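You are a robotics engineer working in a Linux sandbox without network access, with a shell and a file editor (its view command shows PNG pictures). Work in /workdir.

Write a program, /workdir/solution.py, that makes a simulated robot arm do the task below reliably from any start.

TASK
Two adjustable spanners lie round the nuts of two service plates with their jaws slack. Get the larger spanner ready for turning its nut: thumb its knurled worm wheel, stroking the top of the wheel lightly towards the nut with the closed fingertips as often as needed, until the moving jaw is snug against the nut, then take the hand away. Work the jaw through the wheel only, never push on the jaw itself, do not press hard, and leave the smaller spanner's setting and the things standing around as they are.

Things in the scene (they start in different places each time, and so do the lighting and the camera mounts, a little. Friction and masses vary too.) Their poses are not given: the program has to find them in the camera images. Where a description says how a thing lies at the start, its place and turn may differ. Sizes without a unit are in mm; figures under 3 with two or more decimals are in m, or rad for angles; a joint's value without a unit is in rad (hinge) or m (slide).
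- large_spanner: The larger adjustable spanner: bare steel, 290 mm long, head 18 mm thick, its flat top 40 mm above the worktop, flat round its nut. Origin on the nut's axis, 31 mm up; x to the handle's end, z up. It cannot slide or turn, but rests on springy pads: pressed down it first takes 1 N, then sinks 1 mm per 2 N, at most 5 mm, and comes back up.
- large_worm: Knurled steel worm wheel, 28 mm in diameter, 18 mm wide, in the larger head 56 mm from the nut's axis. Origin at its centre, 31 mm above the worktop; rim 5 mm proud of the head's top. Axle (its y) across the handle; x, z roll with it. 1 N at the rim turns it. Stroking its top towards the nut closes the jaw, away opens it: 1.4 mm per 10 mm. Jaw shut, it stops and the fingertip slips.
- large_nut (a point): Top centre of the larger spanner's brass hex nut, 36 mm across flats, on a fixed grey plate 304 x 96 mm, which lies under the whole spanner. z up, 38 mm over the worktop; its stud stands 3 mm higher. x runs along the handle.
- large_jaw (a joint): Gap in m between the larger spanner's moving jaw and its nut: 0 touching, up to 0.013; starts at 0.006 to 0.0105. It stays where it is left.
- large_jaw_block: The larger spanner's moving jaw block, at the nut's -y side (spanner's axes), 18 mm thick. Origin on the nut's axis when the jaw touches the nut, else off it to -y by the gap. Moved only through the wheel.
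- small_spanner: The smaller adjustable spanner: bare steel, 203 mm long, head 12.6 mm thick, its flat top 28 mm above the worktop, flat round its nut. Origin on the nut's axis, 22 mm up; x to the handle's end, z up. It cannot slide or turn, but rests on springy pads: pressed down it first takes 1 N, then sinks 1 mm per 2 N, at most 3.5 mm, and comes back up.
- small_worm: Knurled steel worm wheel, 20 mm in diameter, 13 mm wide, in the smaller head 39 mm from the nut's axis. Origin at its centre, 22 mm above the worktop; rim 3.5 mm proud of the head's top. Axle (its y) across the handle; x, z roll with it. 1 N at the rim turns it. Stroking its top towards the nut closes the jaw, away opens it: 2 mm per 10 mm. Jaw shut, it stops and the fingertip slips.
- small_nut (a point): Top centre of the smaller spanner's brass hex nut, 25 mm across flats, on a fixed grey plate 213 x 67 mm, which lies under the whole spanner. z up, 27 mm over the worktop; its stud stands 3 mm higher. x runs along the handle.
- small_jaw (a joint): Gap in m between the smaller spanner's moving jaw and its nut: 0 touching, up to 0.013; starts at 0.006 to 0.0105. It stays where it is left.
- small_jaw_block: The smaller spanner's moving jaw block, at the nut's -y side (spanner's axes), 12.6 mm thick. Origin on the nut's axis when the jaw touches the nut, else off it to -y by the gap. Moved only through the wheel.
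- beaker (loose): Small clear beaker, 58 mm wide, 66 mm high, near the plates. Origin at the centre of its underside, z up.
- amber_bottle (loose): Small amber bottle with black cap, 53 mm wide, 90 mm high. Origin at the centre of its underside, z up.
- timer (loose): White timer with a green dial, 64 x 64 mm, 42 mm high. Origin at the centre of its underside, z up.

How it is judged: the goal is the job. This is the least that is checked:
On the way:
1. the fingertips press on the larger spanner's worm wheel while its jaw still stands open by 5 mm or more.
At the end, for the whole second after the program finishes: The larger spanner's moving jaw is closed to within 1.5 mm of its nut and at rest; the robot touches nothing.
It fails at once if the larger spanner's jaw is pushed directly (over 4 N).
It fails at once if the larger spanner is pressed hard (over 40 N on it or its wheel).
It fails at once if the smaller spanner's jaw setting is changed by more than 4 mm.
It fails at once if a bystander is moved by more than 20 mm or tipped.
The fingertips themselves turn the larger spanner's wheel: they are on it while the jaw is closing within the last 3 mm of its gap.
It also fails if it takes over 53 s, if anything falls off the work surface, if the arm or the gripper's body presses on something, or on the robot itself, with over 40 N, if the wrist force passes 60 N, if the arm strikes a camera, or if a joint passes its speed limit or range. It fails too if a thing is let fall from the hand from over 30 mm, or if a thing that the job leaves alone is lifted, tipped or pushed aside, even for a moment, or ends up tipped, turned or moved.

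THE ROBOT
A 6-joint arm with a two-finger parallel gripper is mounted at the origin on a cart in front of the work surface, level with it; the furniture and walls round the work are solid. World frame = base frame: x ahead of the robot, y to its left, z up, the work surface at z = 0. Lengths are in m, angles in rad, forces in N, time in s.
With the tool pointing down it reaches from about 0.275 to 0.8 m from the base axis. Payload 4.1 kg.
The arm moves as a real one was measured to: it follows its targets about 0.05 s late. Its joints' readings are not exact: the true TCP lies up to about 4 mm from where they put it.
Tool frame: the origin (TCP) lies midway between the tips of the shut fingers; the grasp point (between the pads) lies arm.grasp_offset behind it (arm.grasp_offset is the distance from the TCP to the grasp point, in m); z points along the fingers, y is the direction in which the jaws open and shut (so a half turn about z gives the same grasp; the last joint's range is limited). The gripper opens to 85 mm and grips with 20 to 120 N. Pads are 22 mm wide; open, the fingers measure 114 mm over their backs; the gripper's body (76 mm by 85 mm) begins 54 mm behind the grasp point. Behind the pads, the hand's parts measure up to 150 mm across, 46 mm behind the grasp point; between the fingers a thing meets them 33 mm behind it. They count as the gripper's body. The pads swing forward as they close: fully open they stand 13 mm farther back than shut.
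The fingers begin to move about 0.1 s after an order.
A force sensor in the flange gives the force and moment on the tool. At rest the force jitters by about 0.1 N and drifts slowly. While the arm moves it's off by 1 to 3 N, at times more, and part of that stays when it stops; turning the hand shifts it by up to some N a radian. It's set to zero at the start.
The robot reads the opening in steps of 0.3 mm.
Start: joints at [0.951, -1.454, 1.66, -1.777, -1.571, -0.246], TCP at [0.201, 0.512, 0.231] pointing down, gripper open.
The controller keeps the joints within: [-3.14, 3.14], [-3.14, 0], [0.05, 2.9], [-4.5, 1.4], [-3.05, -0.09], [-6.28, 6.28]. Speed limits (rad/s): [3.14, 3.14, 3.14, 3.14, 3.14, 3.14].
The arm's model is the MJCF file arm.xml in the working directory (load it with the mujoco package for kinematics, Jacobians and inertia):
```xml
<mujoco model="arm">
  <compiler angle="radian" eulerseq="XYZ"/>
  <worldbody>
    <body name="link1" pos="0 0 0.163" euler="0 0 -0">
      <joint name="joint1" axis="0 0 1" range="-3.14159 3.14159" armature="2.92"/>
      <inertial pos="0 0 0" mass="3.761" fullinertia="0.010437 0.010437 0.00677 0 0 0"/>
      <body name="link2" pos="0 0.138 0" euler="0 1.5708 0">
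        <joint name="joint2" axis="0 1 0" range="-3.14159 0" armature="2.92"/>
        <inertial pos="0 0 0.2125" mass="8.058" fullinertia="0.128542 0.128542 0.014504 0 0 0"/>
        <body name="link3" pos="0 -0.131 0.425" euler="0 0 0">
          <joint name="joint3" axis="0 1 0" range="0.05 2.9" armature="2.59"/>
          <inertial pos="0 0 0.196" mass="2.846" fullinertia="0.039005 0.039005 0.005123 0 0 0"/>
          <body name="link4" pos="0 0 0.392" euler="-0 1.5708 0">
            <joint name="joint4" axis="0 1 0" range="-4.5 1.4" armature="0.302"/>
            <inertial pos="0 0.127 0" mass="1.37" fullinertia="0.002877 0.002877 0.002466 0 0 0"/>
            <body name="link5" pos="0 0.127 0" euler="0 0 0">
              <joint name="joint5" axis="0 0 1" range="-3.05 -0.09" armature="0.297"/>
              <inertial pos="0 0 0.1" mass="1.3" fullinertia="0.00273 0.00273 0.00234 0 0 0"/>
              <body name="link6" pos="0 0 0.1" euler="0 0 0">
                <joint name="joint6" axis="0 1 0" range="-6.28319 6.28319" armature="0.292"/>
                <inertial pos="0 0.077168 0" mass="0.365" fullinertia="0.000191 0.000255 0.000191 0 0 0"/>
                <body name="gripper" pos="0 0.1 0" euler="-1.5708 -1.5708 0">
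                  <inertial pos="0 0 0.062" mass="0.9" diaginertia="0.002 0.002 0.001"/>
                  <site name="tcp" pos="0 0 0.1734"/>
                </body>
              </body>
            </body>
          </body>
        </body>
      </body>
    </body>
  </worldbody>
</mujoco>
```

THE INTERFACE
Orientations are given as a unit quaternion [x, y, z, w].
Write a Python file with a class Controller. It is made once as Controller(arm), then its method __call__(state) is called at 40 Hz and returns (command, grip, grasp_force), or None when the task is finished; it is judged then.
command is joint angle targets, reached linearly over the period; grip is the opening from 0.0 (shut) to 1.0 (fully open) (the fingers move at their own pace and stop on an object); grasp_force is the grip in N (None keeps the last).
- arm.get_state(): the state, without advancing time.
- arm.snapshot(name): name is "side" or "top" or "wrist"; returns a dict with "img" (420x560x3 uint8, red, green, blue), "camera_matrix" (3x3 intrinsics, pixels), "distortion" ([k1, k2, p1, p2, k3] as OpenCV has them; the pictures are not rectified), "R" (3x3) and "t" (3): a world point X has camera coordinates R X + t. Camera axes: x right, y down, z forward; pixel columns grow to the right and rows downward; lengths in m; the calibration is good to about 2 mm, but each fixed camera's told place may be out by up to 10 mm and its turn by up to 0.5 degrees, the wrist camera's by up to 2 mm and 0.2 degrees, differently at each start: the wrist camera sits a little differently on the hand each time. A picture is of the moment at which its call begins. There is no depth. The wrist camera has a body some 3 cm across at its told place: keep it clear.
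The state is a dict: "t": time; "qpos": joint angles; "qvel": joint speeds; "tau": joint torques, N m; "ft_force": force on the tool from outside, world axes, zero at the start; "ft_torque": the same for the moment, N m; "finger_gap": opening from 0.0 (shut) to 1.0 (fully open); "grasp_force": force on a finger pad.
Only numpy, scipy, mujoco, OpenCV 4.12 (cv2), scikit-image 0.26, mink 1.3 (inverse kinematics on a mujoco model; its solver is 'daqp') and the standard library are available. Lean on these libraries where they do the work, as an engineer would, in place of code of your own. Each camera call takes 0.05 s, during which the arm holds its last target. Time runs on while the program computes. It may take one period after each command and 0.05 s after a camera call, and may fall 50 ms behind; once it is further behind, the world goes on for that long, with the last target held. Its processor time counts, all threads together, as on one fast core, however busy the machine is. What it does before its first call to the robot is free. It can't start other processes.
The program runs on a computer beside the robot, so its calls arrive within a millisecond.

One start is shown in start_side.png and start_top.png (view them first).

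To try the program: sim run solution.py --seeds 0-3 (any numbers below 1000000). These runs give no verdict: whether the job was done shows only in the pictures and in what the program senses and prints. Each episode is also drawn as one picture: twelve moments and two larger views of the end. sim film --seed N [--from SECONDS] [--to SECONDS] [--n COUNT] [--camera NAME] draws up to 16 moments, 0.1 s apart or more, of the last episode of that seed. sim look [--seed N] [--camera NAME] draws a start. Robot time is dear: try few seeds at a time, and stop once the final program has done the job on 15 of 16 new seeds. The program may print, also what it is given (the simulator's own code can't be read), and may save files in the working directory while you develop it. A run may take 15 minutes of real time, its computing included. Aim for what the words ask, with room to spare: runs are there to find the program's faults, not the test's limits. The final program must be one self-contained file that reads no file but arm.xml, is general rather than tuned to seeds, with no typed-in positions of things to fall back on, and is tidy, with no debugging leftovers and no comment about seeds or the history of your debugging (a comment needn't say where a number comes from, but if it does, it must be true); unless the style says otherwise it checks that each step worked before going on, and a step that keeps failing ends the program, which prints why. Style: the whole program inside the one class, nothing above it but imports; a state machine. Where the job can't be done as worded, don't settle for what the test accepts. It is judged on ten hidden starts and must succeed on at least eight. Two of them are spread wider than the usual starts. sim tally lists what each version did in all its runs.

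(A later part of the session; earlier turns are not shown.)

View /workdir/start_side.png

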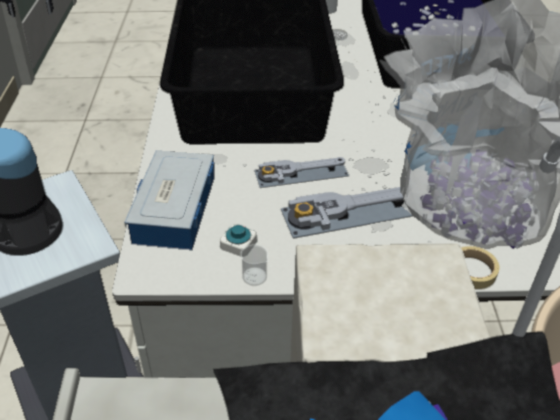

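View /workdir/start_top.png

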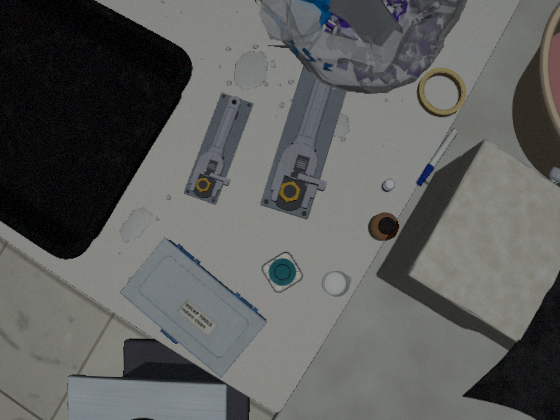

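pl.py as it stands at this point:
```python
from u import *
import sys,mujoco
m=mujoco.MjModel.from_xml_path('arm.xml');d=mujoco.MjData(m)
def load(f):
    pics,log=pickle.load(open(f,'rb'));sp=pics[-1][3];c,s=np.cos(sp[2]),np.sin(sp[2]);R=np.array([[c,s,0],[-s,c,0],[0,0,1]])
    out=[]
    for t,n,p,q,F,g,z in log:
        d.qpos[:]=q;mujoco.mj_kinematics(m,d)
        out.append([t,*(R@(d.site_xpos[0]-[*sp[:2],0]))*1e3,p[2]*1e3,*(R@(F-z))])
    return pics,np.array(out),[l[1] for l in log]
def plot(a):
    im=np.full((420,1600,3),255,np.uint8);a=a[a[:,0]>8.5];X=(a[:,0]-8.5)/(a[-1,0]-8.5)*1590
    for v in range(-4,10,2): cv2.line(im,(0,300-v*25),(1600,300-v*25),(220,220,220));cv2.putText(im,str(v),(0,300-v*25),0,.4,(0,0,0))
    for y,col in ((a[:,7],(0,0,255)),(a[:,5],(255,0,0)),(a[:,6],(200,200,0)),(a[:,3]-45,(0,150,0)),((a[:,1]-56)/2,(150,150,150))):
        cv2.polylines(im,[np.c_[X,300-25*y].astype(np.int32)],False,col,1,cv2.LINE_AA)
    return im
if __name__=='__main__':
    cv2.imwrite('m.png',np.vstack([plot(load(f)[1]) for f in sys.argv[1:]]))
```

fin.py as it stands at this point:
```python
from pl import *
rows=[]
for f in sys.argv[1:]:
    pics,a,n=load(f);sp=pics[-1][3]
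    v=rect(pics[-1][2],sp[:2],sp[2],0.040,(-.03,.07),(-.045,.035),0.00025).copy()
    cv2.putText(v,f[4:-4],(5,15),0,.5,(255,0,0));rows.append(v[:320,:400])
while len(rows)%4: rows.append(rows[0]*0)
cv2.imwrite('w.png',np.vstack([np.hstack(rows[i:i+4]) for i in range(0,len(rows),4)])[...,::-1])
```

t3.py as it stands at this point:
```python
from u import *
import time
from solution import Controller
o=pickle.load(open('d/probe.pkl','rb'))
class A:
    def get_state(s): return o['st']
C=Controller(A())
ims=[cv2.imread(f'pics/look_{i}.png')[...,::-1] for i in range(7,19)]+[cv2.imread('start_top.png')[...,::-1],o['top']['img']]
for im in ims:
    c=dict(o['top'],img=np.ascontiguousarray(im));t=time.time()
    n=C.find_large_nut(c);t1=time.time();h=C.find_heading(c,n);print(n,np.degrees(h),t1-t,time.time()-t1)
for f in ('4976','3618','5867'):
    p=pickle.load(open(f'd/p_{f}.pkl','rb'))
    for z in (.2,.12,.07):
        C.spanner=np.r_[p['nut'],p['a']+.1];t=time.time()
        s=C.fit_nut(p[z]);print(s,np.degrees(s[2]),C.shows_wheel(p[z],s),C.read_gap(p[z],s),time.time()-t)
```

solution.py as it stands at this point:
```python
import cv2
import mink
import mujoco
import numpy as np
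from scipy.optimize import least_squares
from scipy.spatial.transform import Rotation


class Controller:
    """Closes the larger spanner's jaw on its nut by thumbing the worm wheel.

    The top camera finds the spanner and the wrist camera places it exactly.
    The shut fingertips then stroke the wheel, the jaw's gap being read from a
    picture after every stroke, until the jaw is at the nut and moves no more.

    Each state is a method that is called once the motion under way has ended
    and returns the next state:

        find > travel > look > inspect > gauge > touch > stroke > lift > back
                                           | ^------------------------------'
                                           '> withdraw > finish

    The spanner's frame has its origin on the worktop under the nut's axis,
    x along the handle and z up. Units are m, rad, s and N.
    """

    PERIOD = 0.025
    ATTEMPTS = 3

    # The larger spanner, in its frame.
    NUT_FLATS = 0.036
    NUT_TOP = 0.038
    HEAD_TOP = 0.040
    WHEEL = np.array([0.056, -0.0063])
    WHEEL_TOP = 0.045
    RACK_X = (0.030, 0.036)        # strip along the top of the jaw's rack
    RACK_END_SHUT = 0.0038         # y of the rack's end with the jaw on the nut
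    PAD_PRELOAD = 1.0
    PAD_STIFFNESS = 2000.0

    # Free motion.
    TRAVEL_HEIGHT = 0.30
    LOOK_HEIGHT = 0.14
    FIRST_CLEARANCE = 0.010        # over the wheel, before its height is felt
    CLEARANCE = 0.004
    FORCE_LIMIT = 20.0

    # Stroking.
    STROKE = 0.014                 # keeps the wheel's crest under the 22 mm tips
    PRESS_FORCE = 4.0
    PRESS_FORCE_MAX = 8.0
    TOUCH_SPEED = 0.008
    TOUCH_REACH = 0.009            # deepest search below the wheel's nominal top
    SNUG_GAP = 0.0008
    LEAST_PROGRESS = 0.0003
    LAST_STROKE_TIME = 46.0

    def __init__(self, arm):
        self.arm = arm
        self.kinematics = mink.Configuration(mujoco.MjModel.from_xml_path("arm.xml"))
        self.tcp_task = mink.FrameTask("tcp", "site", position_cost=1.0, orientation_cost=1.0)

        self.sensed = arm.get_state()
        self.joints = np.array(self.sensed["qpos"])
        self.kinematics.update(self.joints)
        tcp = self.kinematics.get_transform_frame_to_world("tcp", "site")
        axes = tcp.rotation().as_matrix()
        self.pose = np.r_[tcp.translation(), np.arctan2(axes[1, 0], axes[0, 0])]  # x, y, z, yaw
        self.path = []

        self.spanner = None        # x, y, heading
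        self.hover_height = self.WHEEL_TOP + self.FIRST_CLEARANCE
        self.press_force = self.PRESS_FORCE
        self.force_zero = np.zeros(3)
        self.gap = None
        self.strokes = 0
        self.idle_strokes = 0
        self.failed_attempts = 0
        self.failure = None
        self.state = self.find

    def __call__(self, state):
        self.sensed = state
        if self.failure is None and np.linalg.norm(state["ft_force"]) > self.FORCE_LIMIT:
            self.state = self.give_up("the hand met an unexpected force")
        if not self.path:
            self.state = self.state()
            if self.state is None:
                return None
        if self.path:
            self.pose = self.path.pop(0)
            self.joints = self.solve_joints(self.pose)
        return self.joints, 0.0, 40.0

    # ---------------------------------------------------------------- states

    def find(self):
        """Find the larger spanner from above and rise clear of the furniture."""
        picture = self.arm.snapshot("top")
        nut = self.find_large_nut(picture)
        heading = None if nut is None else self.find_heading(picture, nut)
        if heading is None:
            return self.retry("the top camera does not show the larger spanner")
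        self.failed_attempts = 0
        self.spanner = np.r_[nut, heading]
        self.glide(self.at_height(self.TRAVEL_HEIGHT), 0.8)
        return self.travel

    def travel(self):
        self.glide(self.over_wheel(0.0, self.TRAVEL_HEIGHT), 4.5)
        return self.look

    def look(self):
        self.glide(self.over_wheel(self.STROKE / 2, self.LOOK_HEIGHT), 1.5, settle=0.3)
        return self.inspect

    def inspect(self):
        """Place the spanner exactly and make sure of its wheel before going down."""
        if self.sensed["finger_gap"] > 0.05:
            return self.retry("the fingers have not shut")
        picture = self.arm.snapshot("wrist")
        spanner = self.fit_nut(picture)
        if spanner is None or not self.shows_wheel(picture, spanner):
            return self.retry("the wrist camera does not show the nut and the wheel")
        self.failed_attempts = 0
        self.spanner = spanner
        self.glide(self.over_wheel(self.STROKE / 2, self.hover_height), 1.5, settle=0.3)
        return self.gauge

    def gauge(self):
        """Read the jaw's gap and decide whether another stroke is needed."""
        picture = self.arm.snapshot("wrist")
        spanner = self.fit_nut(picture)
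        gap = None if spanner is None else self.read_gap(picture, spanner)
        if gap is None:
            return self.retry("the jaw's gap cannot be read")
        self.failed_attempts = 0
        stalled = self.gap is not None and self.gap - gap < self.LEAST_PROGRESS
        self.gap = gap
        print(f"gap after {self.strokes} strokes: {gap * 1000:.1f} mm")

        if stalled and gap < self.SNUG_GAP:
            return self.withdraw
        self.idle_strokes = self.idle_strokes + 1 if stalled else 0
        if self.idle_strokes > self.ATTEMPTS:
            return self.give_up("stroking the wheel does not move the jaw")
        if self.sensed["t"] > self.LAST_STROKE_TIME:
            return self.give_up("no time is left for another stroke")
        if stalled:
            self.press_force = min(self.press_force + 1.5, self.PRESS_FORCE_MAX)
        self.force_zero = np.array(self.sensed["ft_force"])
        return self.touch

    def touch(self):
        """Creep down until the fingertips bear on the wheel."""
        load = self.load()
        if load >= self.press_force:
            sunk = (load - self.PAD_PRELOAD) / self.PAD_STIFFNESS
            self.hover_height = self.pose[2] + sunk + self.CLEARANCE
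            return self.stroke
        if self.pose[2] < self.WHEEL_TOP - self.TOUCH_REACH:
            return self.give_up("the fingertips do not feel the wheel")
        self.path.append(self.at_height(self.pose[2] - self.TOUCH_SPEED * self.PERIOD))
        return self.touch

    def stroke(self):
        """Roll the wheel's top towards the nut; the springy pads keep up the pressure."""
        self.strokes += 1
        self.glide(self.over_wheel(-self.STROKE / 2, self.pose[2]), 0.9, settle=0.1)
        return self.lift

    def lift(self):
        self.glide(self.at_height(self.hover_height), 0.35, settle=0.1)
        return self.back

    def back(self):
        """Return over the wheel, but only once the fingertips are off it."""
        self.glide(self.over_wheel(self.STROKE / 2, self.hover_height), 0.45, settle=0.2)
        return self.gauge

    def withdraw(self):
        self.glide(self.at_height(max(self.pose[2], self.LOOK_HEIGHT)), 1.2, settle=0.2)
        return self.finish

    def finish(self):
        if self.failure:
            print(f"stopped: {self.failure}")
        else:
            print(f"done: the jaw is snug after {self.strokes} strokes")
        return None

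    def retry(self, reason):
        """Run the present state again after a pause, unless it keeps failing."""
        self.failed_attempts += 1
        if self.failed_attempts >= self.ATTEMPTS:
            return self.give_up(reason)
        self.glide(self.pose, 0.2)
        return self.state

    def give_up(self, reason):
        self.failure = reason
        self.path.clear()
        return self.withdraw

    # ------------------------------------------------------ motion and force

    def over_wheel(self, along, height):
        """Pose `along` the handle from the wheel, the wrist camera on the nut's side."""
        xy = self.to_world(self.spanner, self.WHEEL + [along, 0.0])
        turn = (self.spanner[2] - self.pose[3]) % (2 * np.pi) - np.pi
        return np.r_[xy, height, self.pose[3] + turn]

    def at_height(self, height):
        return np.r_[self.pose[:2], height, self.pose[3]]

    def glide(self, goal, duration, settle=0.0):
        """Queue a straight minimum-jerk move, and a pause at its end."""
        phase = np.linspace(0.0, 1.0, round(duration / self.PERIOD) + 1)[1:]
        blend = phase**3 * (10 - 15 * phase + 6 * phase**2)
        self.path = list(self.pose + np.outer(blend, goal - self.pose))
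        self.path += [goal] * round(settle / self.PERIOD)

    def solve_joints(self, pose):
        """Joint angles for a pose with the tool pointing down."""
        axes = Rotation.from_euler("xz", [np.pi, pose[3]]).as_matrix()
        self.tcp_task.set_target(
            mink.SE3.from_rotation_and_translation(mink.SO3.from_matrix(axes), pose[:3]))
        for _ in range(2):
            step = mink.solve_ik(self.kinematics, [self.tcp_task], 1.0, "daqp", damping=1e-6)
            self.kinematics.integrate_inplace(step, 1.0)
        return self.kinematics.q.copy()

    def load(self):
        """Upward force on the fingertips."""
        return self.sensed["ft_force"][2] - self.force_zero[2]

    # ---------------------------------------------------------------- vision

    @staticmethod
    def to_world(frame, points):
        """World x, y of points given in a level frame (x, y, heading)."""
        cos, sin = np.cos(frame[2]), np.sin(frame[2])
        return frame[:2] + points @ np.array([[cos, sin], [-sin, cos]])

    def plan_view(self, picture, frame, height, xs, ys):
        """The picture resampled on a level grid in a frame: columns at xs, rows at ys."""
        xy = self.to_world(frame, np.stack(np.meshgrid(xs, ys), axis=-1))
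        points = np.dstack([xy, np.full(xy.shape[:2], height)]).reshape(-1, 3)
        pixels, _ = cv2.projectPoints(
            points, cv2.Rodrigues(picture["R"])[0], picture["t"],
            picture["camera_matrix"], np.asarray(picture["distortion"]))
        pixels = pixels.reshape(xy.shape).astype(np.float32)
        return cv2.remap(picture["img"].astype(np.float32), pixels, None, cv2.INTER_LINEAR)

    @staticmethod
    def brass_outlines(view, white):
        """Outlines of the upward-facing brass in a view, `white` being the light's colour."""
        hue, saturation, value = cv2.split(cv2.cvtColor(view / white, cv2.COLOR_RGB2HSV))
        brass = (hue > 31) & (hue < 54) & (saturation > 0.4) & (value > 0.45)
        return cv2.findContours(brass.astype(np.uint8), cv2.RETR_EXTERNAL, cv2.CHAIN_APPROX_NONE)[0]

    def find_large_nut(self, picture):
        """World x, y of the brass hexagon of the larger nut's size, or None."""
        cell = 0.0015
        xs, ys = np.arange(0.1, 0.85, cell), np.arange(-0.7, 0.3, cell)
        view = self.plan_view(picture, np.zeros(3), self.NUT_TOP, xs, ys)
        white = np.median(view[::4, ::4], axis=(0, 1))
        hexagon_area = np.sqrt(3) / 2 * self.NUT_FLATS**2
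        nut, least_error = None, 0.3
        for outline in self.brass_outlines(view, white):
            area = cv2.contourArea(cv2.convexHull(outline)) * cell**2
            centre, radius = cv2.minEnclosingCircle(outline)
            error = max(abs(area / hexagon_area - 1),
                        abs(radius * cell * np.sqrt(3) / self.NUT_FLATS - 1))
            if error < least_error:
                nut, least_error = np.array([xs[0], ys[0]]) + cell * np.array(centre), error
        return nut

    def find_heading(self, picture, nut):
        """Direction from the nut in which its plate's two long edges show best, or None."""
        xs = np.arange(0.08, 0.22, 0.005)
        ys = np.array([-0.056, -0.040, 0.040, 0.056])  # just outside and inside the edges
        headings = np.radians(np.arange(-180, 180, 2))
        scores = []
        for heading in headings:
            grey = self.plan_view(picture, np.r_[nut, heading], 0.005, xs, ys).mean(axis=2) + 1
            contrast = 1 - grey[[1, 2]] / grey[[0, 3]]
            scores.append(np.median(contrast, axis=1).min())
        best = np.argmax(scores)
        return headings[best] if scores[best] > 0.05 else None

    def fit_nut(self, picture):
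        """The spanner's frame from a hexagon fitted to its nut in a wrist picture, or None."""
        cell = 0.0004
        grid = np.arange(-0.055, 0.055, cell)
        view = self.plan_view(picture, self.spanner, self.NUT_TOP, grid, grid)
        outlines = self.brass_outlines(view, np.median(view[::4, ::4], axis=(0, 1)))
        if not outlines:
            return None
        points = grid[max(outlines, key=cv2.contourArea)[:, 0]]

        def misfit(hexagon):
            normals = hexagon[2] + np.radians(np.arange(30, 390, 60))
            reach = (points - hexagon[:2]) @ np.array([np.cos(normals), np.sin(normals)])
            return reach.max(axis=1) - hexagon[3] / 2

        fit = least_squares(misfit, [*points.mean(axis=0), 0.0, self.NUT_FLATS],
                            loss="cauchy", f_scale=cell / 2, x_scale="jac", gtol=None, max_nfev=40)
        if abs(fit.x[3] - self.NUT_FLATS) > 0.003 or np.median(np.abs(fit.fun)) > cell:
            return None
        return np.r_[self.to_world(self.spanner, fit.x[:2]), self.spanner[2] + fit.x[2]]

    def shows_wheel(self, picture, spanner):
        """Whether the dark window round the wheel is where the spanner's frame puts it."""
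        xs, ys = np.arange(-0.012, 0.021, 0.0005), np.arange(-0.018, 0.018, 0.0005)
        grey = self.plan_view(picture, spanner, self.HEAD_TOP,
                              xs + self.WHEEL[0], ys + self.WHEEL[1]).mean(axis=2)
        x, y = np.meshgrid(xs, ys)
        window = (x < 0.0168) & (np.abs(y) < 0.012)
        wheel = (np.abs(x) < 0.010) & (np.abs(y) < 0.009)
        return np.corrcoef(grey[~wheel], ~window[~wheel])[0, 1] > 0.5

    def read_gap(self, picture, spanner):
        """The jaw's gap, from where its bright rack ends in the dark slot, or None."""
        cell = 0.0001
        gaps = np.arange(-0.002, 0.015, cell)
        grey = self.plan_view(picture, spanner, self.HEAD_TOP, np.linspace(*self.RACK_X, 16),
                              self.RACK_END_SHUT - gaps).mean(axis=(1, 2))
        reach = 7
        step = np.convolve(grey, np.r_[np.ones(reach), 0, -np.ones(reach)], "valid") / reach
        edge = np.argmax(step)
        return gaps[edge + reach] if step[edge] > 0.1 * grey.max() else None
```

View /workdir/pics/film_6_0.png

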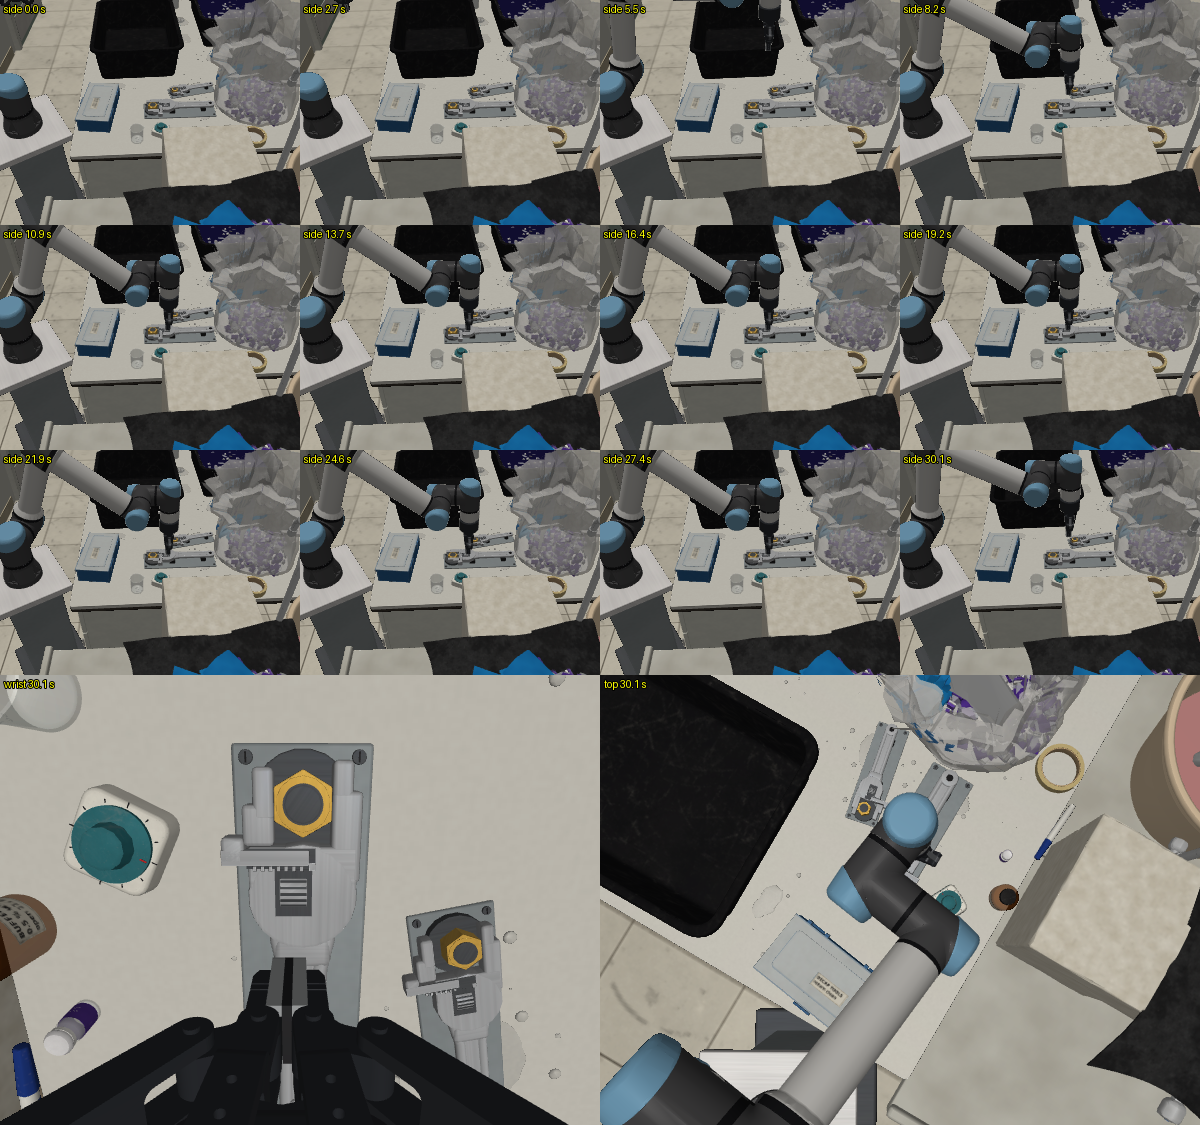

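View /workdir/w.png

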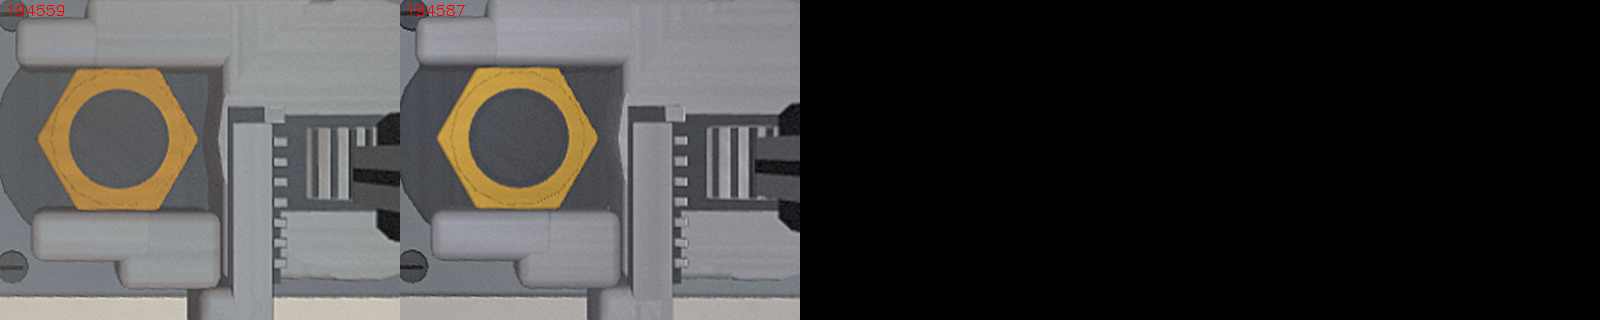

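```bash
cd /workdir; python - <<'E'
s=open('solution.py').read()
def r(a,b):
    global s
    assert s.count(a)==1,a
    s=s.replace(a,b)
r("RACK_END_SHUT = 0.0038 ","RACK_END_SHUT = 0.004  ")
r("    FORCE_LIMIT = 20.0\n","    AIM_TOLERANCE = 0.008          # a nut further off than this is looked at again\n    FORCE_LIMIT = 25.0\n")
r('''        if self.failure is None and np.linalg.norm(state["ft_force"]) > self.FORCE_LIMIT:''','''        if self.failure is None and np.linalg.norm(self.force()) > self.FORCE_LIMIT:''')
r('''    def look(self):
''','''    def look(self):
        self.zero_force()
''')
r('''        if spanner is None or not self.shows_wheel(picture, spanner):
            return self.retry("the wrist camera does not show the nut and the wheel")
        self.failed_attempts = 0
        self.spanner = spanner
''','''        if spanner is None:
            return self.retry("the wrist camera does not show the larger nut")
        miss = np.linalg.norm(spanner[:2] - self.spanner[:2])
        self.spanner = spanner
        if miss > self.AIM_TOLERANCE:
            return self.retry("the nut's place does not settle", self.look)
        if not self.shows_wheel(picture, spanner):
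            return self.retry("the wrist camera does not show the wheel", self.look)
        self.failed_attempts = 0
''')
r('''        picture = self.arm.snapshot("wrist")
        spanner = self.fit_nut(picture)
        gap = None if spanner is None else self.read_gap(picture, spanner)
''','''        gap = self.read_gap(self.arm.snapshot("wrist"))
''')
r('''        self.force_zero = np.array(self.sensed["ft_force"])
        return self.touch''','''        self.zero_force()
        return self.touch''')
r("load = self.load()","load = self.force()[2]")
r('''only once the fingertips are off it."""
''','''only once the fingertips are off it."""
        if self.force()[2] > 0.75 * self.press_force:
            self.hover_height += self.CLEARANCE
            return self.retry("the fingertips do not come off the wheel", self.lift)
        self.failed_attempts = 0
''')
r('''        return self.finish

    def finish(self):
''','''        return self.finish if self.failure else self.confirm

    def confirm(self):
        """With the hand away, see that the jaw has stayed on the nut."""
        gap = self.read_gap(self.arm.snapshot("wrist"))
        if gap is None or gap > self.SNUG_GAP:
            return self.retry("with the hand away, the jaw does not show as snug")
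        return self.finish

    def finish(self):
''')
r("'> withdraw > finish","'> withdraw > confirm > finish")
r('''    def retry(self, reason):
        """Run the present state again after a pause, unless it keeps failing."""''','''    def retry(self, reason, state=None):
        """After a pause, run `state` or else the present one, unless the step keeps failing."""''')
r("        return self.state\n","        return state or self.state\n")
r('''    def load(self):
        """Upward force on the fingertips."""
        return self.sensed["ft_force"][2] - self.force_zero[2]
''','''    def zero_force(self):
        self.force_zero = np.array(self.sensed["ft_force"])

    def force(self):
        """Force on the hand, less the sensor's offset."""
        return self.sensed["ft_force"] - self.force_zero
''')
r("def read_gap(self, picture, spanner):","def read_gap(self, picture):")
r('''dark slot, or None."""
''','''dark slot, or None."""
        spanner = self.fit_nut(picture)
        if spanner is None:
            return None
''')
r("ATTEMPTS = 3","ATTEMPTS = 4")
r("self.idle_strokes > self.ATTEMPTS","self.idle_strokes >= self.ATTEMPTS")
open('solution.py','w').write(s)
E
mkdir -p old; mv d/r_* old; cat solution.py devtail.py > dev.py; sim run dev.py --seeds 6,10,11,12 | grep -v drawn; python pl.py d/r_*; python fin.py d/r_*
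cat > mg.py <<'E'
from pl import *
from solution import Controller
o=pickle.load(open('d/probe.pkl','rb'))
class A:
    def get_state(s): return o['st']
C=Controller(A())
for f in sys.argv[1:]:
    pics,a,n=load(f);top=pics[0][2];nut=C.find_large_nut(top)
    xs=np.arange(0.08,0.22,0.005);ys=np.array([-0.056,-0.040,0.040,0.056]);H=np.radians(np.arange(-180,180,2));sc=[]
    for h in H:
        g=C.plan_view(top,np.r_[nut,h],0.005,xs,ys).mean(2)+1;sc.append(np.median(1-g[[1,2]]/g[[0,3]],axis=1).min())
    sc=np.array(sc);b=sc.argmax();sp=pics[-1][3]
    print(f,'head %.2f/%.2f err %.1f deg %.1f mm'%(sc[b],sc[abs(H-H[b])>.3].max(),np.degrees(H[b]-sp[2]),1e3*np.linalg.norm(nut-sp[:2])),end=' ')
    C.spanner=sp;p=pics[-1][2];g=np.arange(-.055,.055,.0004);v=C.plan_view(p,sp,.038,g,g)
    hsv=cv2.cvtColor(v/np.median(v[::4,::4],axis=(0,1)),cv2.COLOR_RGB2HSV);R=np.hypot(*np.meshgrid(g,g))
    print('hsv',np.median(hsv[(R>.014)&(R<.017)],0),end=' ')
    xs,ys=np.arange(-0.012,0.021,0.0005),np.arange(-0.018,0.018,0.0005);gr=C.plan_view(p,sp,.04,xs+.056,ys-.0063).mean(2);x,y=np.meshgrid(xs,ys)
    w=(x<.0168)&(abs(y)<.012);wh=(abs(x)<.01)&(abs(y)<.009)
    gr2=C.plan_view(p,sp,.04,np.linspace(.03,.036,9),np.array([0,.006])).mean((1,2))
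    print('corr %.2f'%np.corrcoef(gr[~wh],~w[~wh])[0,1],'rack',gr2.round(),'gap %.1f'%(1e3*C.read_gap(p)))
E
python mg.py d/r_*
```

View /workdir/m.png

View /workdir/w.png

```text
seed 6: ran (27.22 s, 0.22 s of it while the program computed)
  peaks (forces smoothed over 0.04 s; joint_speed as a share of its limit): {'wrist_N': 5.59, 'joint_speed': 0.41}
  printed:
    gap after 0 strokes: 6.6 mm
    gap after 1 strokes: 4.6 mm
    gap after 2 strokes: 2.6 mm
    gap after 3 strokes: 0.6 mm
    gap after 4 strokes: 0.0 mm
    gap after 5 strokes: 0.0 mm
    done: the jaw is snug after 5 strokes
    d/r_195388.pkl
seed 10: ran (35.09 s, 0.22 s of it while the program computed)
  peaks (forces smoothed over 0.04 s; joint_speed as a share of its limit): {'wrist_N': 5.54, 'joint_speed': 0.44}
  printed:
    gap after 0 strokes: 10.5 mm
    gap after 1 strokes: 8.5 mm
    gap after 2 strokes: 6.5 mm
    gap after 3 strokes: 4.5 mm
    gap after 4 strokes: 2.6 mm
    gap after 5 strokes: 0.6 mm
    gap after 6 strokes: 0.1 mm
    gap after 7 strokes: 0.2 mm
    done: the jaw is snug after 7 strokes
    d/r_195455.pkl
seed 11: ran (32.1 s, 0.17 s of it while the program computed)
  peaks (forces smoothed over 0.04 s; joint_speed as a share of its limit): {'wrist_N': 5.48, 'joint_speed': 0.38}
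  printed:
    gap after 0 strokes: 8.8 mm
    gap after 1 strokes: 6.9 mm
    gap after 2 strokes: 5.0 mm
    gap after 3 strokes: 2.9 mm
    gap after 4 strokes: 1.0 mm
    gap after 5 strokes: 0.0 mm
    gap after 6 strokes: 0.0 mm
    done: the jaw is snug after 6 strokes
    d/r_195424.pkl
seed 12: ran (32.12 s, 0.17 s of it while the program computed)
  peaks (forces smoothed over 0.04 s; joint_speed as a share of its limit): {'wrist_N': 5.25, 'joint_speed': 0.54}
  printed:
    gap after 0 strokes: 9.9 mm
    gap after 1 strokes: 8.0 mm
    gap after 2 strokes: 5.9 mm
    gap after 3 strokes: 4.0 mm
    gap after 4 strokes: 2.0 mm
    gap after 5 strokes: 0.1 mm
    gap after 6 strokes: 0.0 mm
    done: the jaw is snug after 6 strokes
    d/r_195426.pkl
4 run
d/r_195388.pkl head 0.33/0.01 err 0.6 deg 3.4 mm hsv [44.4976  0.6659  1.0636] corr 0.90 rack [178.  79.] gap -0.1
d/r_195424.pkl head 0.39/0.01 err 0.7 deg 13.6 mm hsv [41.1489  0.6896  1.059 ] corr 0.94 rack [165.  78.] gap 0.1
d/r_195426.pkl head 0.34/0.01 err -1.2 deg 11.8 mm hsv [36.7926  0.6769  1.2053] corr 0.94 rack [156.  66.] gap -0.1
d/r_195455.pkl head 0.38/0.01 err -1.0 deg 8.7 mm hsv [40.1865  0.6989  1.3561] corr 0.94 rack [139.  76.] gap 0.1
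```

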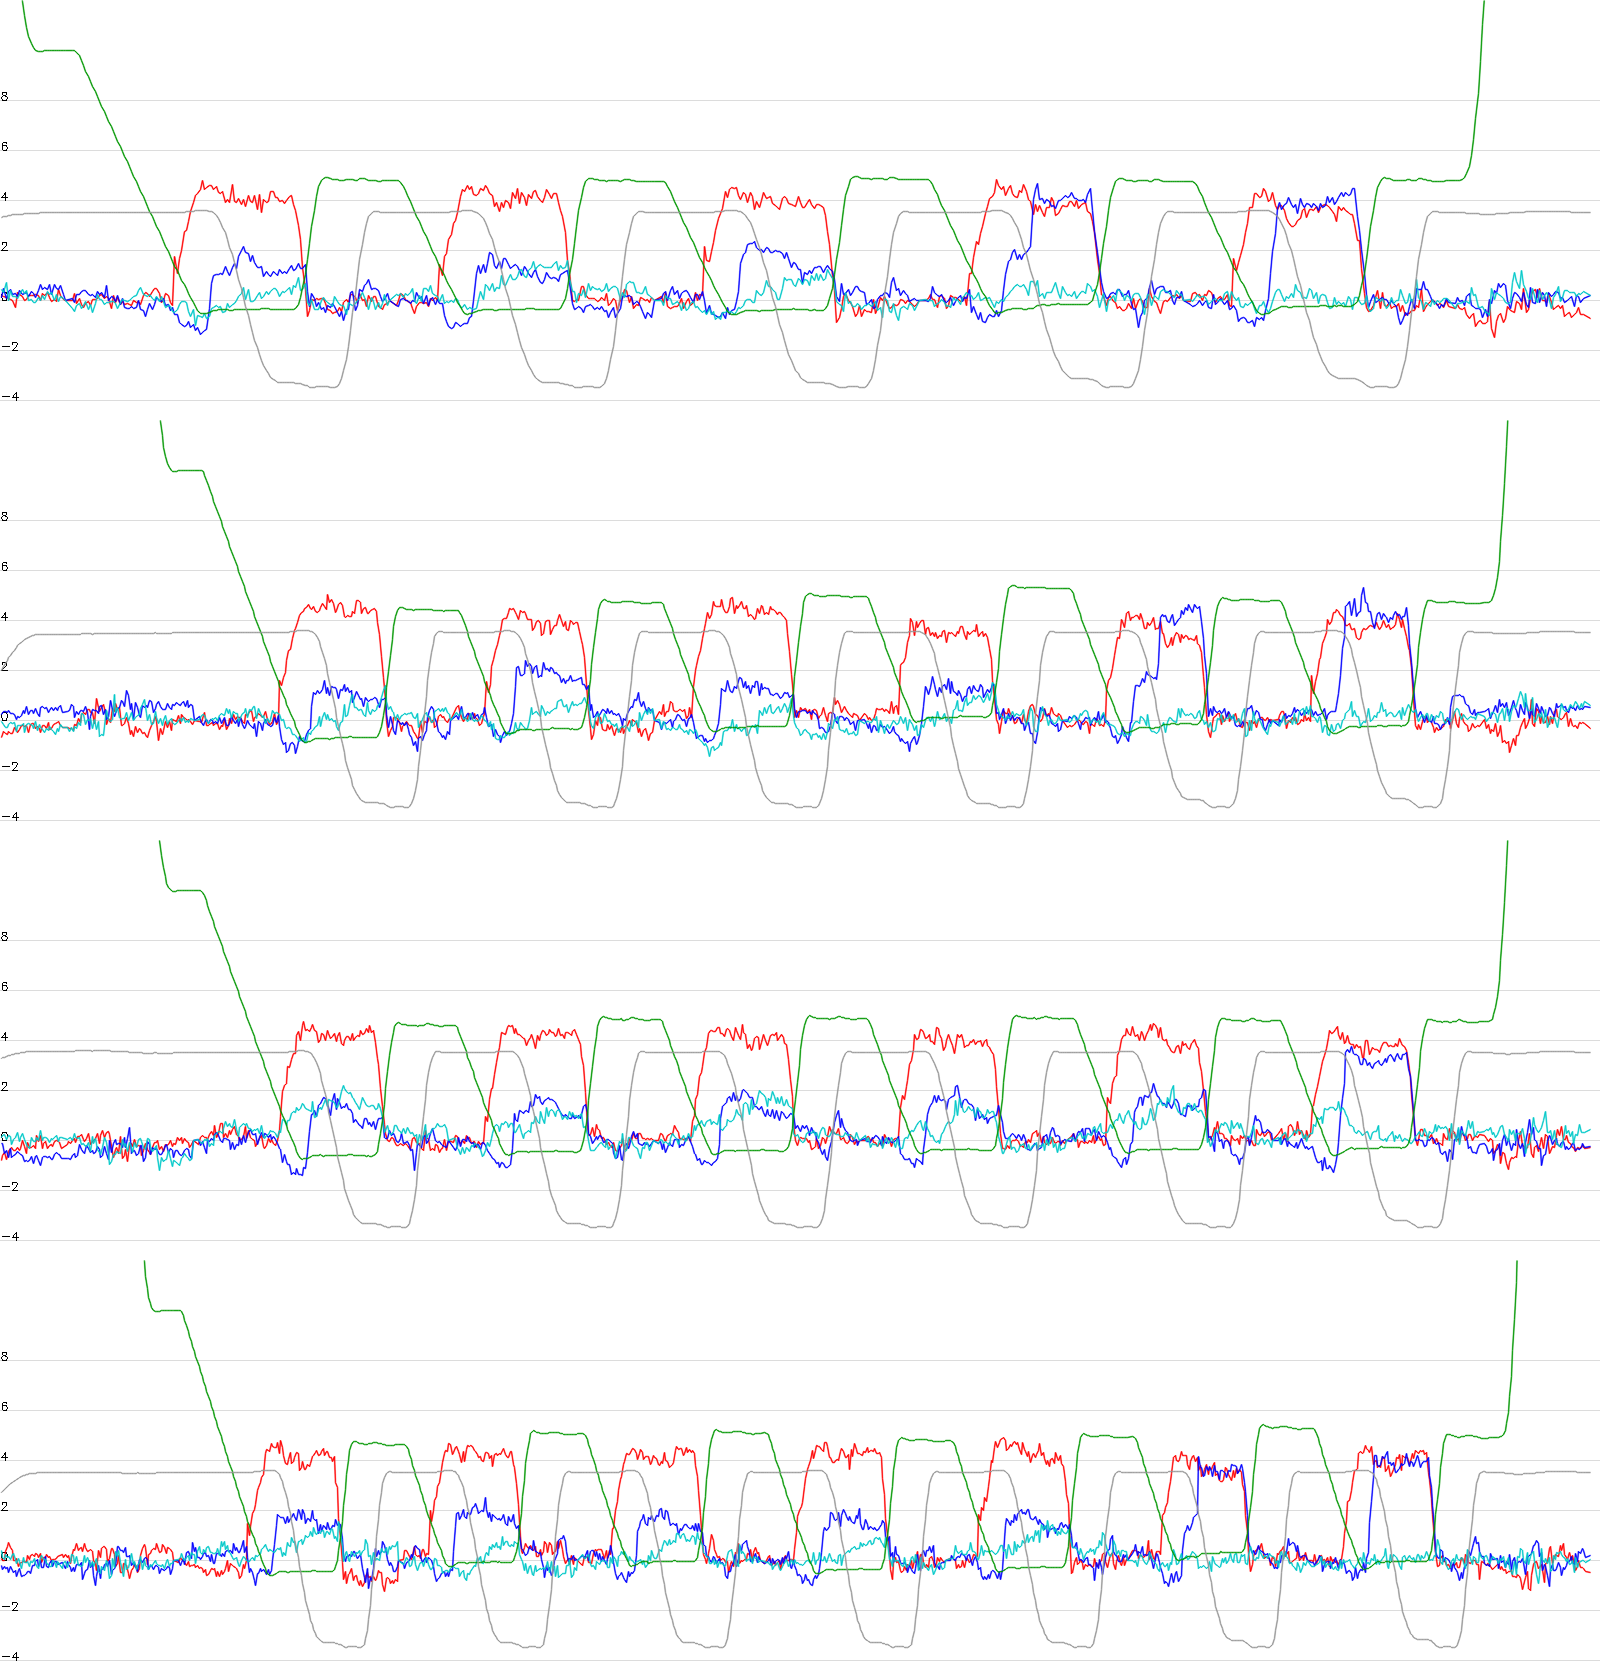

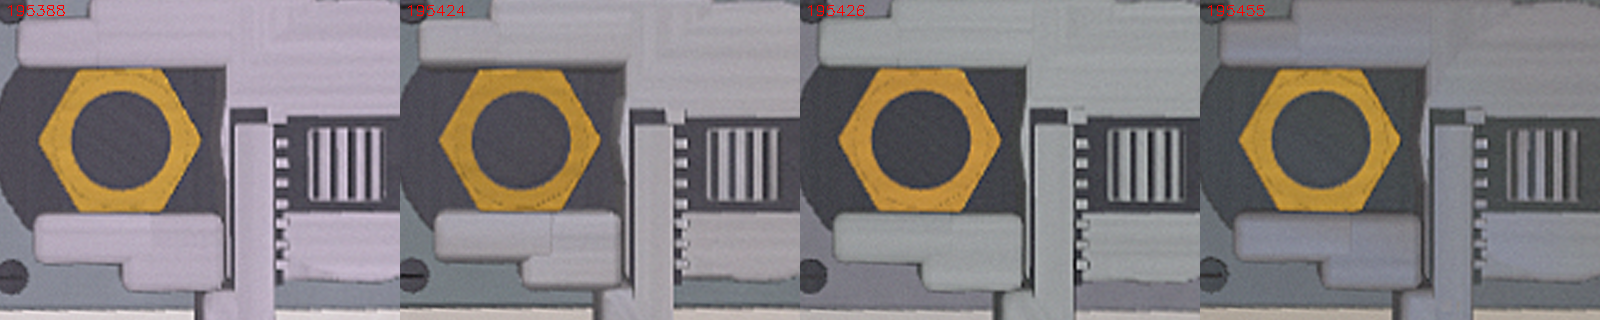

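```bash
cd /workdir; python - <<'E'
s=open('solution.py').read()
def r(a,b):
    global s
    assert s.count(a)==1,a
    s=s.replace(a,b)
r('''    def brass_outlines(view, white):
        """Outlines of the upward-facing brass in a view, `white` being the light's colour."""
''','''    def brass_outlines(picture, view):
        """Outlines of the brass in a view of the picture, the pale worktop serving as white."""
        white = np.percentile(picture["img"][::6, ::6], 75, axis=(0, 1)).astype(np.float32)
''')
r("        white = np.median(view[::4, ::4], axis=(0, 1))\n","")
r("self.brass_outlines(view, white)","self.brass_outlines(picture, view)")
r("self.brass_outlines(view, np.median(view[::4, ::4], axis=(0, 1)))","self.brass_outlines(picture, view)")
r("(value > 0.45)","(value > 0.4)")
open('solution.py','w').write(s)
E
cat > t4.py <<'E'
from pl import *
import glob,subprocess
from solution import Controller
o=pickle.load(open('d/probe.pkl','rb'))
class A:
    def get_state(s): return o['st']
C=Controller(A())
for f in glob.glob('d/r_*')+glob.glob('old/r_*'):
    pics,a,n=load(f);C.spanner=sp=pics[-1][3]
    p=pics[-1][2];g=np.arange(-.055,.055,.0004);v=C.plan_view(p,sp,.038,g,g)
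    hsv=cv2.cvtColor(v/np.percentile(p['img'],75,axis=(0,1)).astype('f'),cv2.COLOR_RGB2HSV);R=np.hypot(*np.meshgrid(g,g))
    print(np.median(hsv[(R>.014)&(R<.017)],0),np.array([C.read_gap(x[2]) for x in pics[1:]])*1e3)
    print('   ',np.array([C.read_gap(dict(p,img=np.clip(p['img']*np.array(k)+b,0,255).astype('u1'))) or 0 if 1 else 0 for k,b in ((.4,0),(1.4,0),(.8,40),((1.15,1,.8),0),((.8,1,1.2),0))])*1e3)
T=[]
for s in range(20,56):
    fn=subprocess.check_output(f'sim look --seed {s} --camera top',shell=True,text=True).split()[-1]
    c=dict(o['top'],img=np.ascontiguousarray(cv2.imread(fn)[...,::-1]))
    n=C.find_large_nut(c);h=None if n is None else C.find_heading(c,n)
    if h is None: print('FAIL',s);continue
    v=rect(c,n,h,.038,(-.1,.28),(-.17,.17),.0014).copy();cv2.putText(v,f'{s} {np.degrees(h):.0f}',(5,15),0,.5,(255,0,0));T.append(v)
while len(T)%6:T.append(T[0]*0)
cv2.imwrite('m.png',np.vstack([np.hstack(T[i:i+6]) for i in range(0,len(T),6)])[...,::-1])
E
python t4.py
```

View /workdir/m.png

```text
[41.5517  0.6485  0.9199] [ 6.6  6.6  4.6  2.6  0.7  0.   0.  -0.1]
    [-0.1 -0.1 -0.1 -0.1 -0.1]
[41.6573  0.6639  0.9347] [8.7 8.8 8.7 6.8 5.  2.9 1.  0.1 0.1 0.2]
    [0.2 0.1 0.1 0.2 0.2]
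[42.9046  0.645   1.0549] [10.5 10.6 10.5  8.5  6.5  4.6  2.6  0.6  0.2  0.2  0.2]
    [0.2 0.1 0.1 0.1 0.2]
[38.9549  0.6567  1.0456] [ 9.6  9.8  9.9  8.   6.   4.1  2.   0.1  0.1 -0.1]
    [-0.1 -0.1 -0.1 -0.1 -0.1]
[41.8581  0.6408  1.0851] [10.4 10.3  8.3  6.4  4.3  2.3  0.4  0.1]
    [0.1 0.1 0.  0.1 0.1]
[37.3018  0.578   0.9153] [ 6.5  6.3  4.2  2.2  0.3 -0.1 -0.1]
    [-0.1 -0.1  0.  -0.1 -0.1]
```

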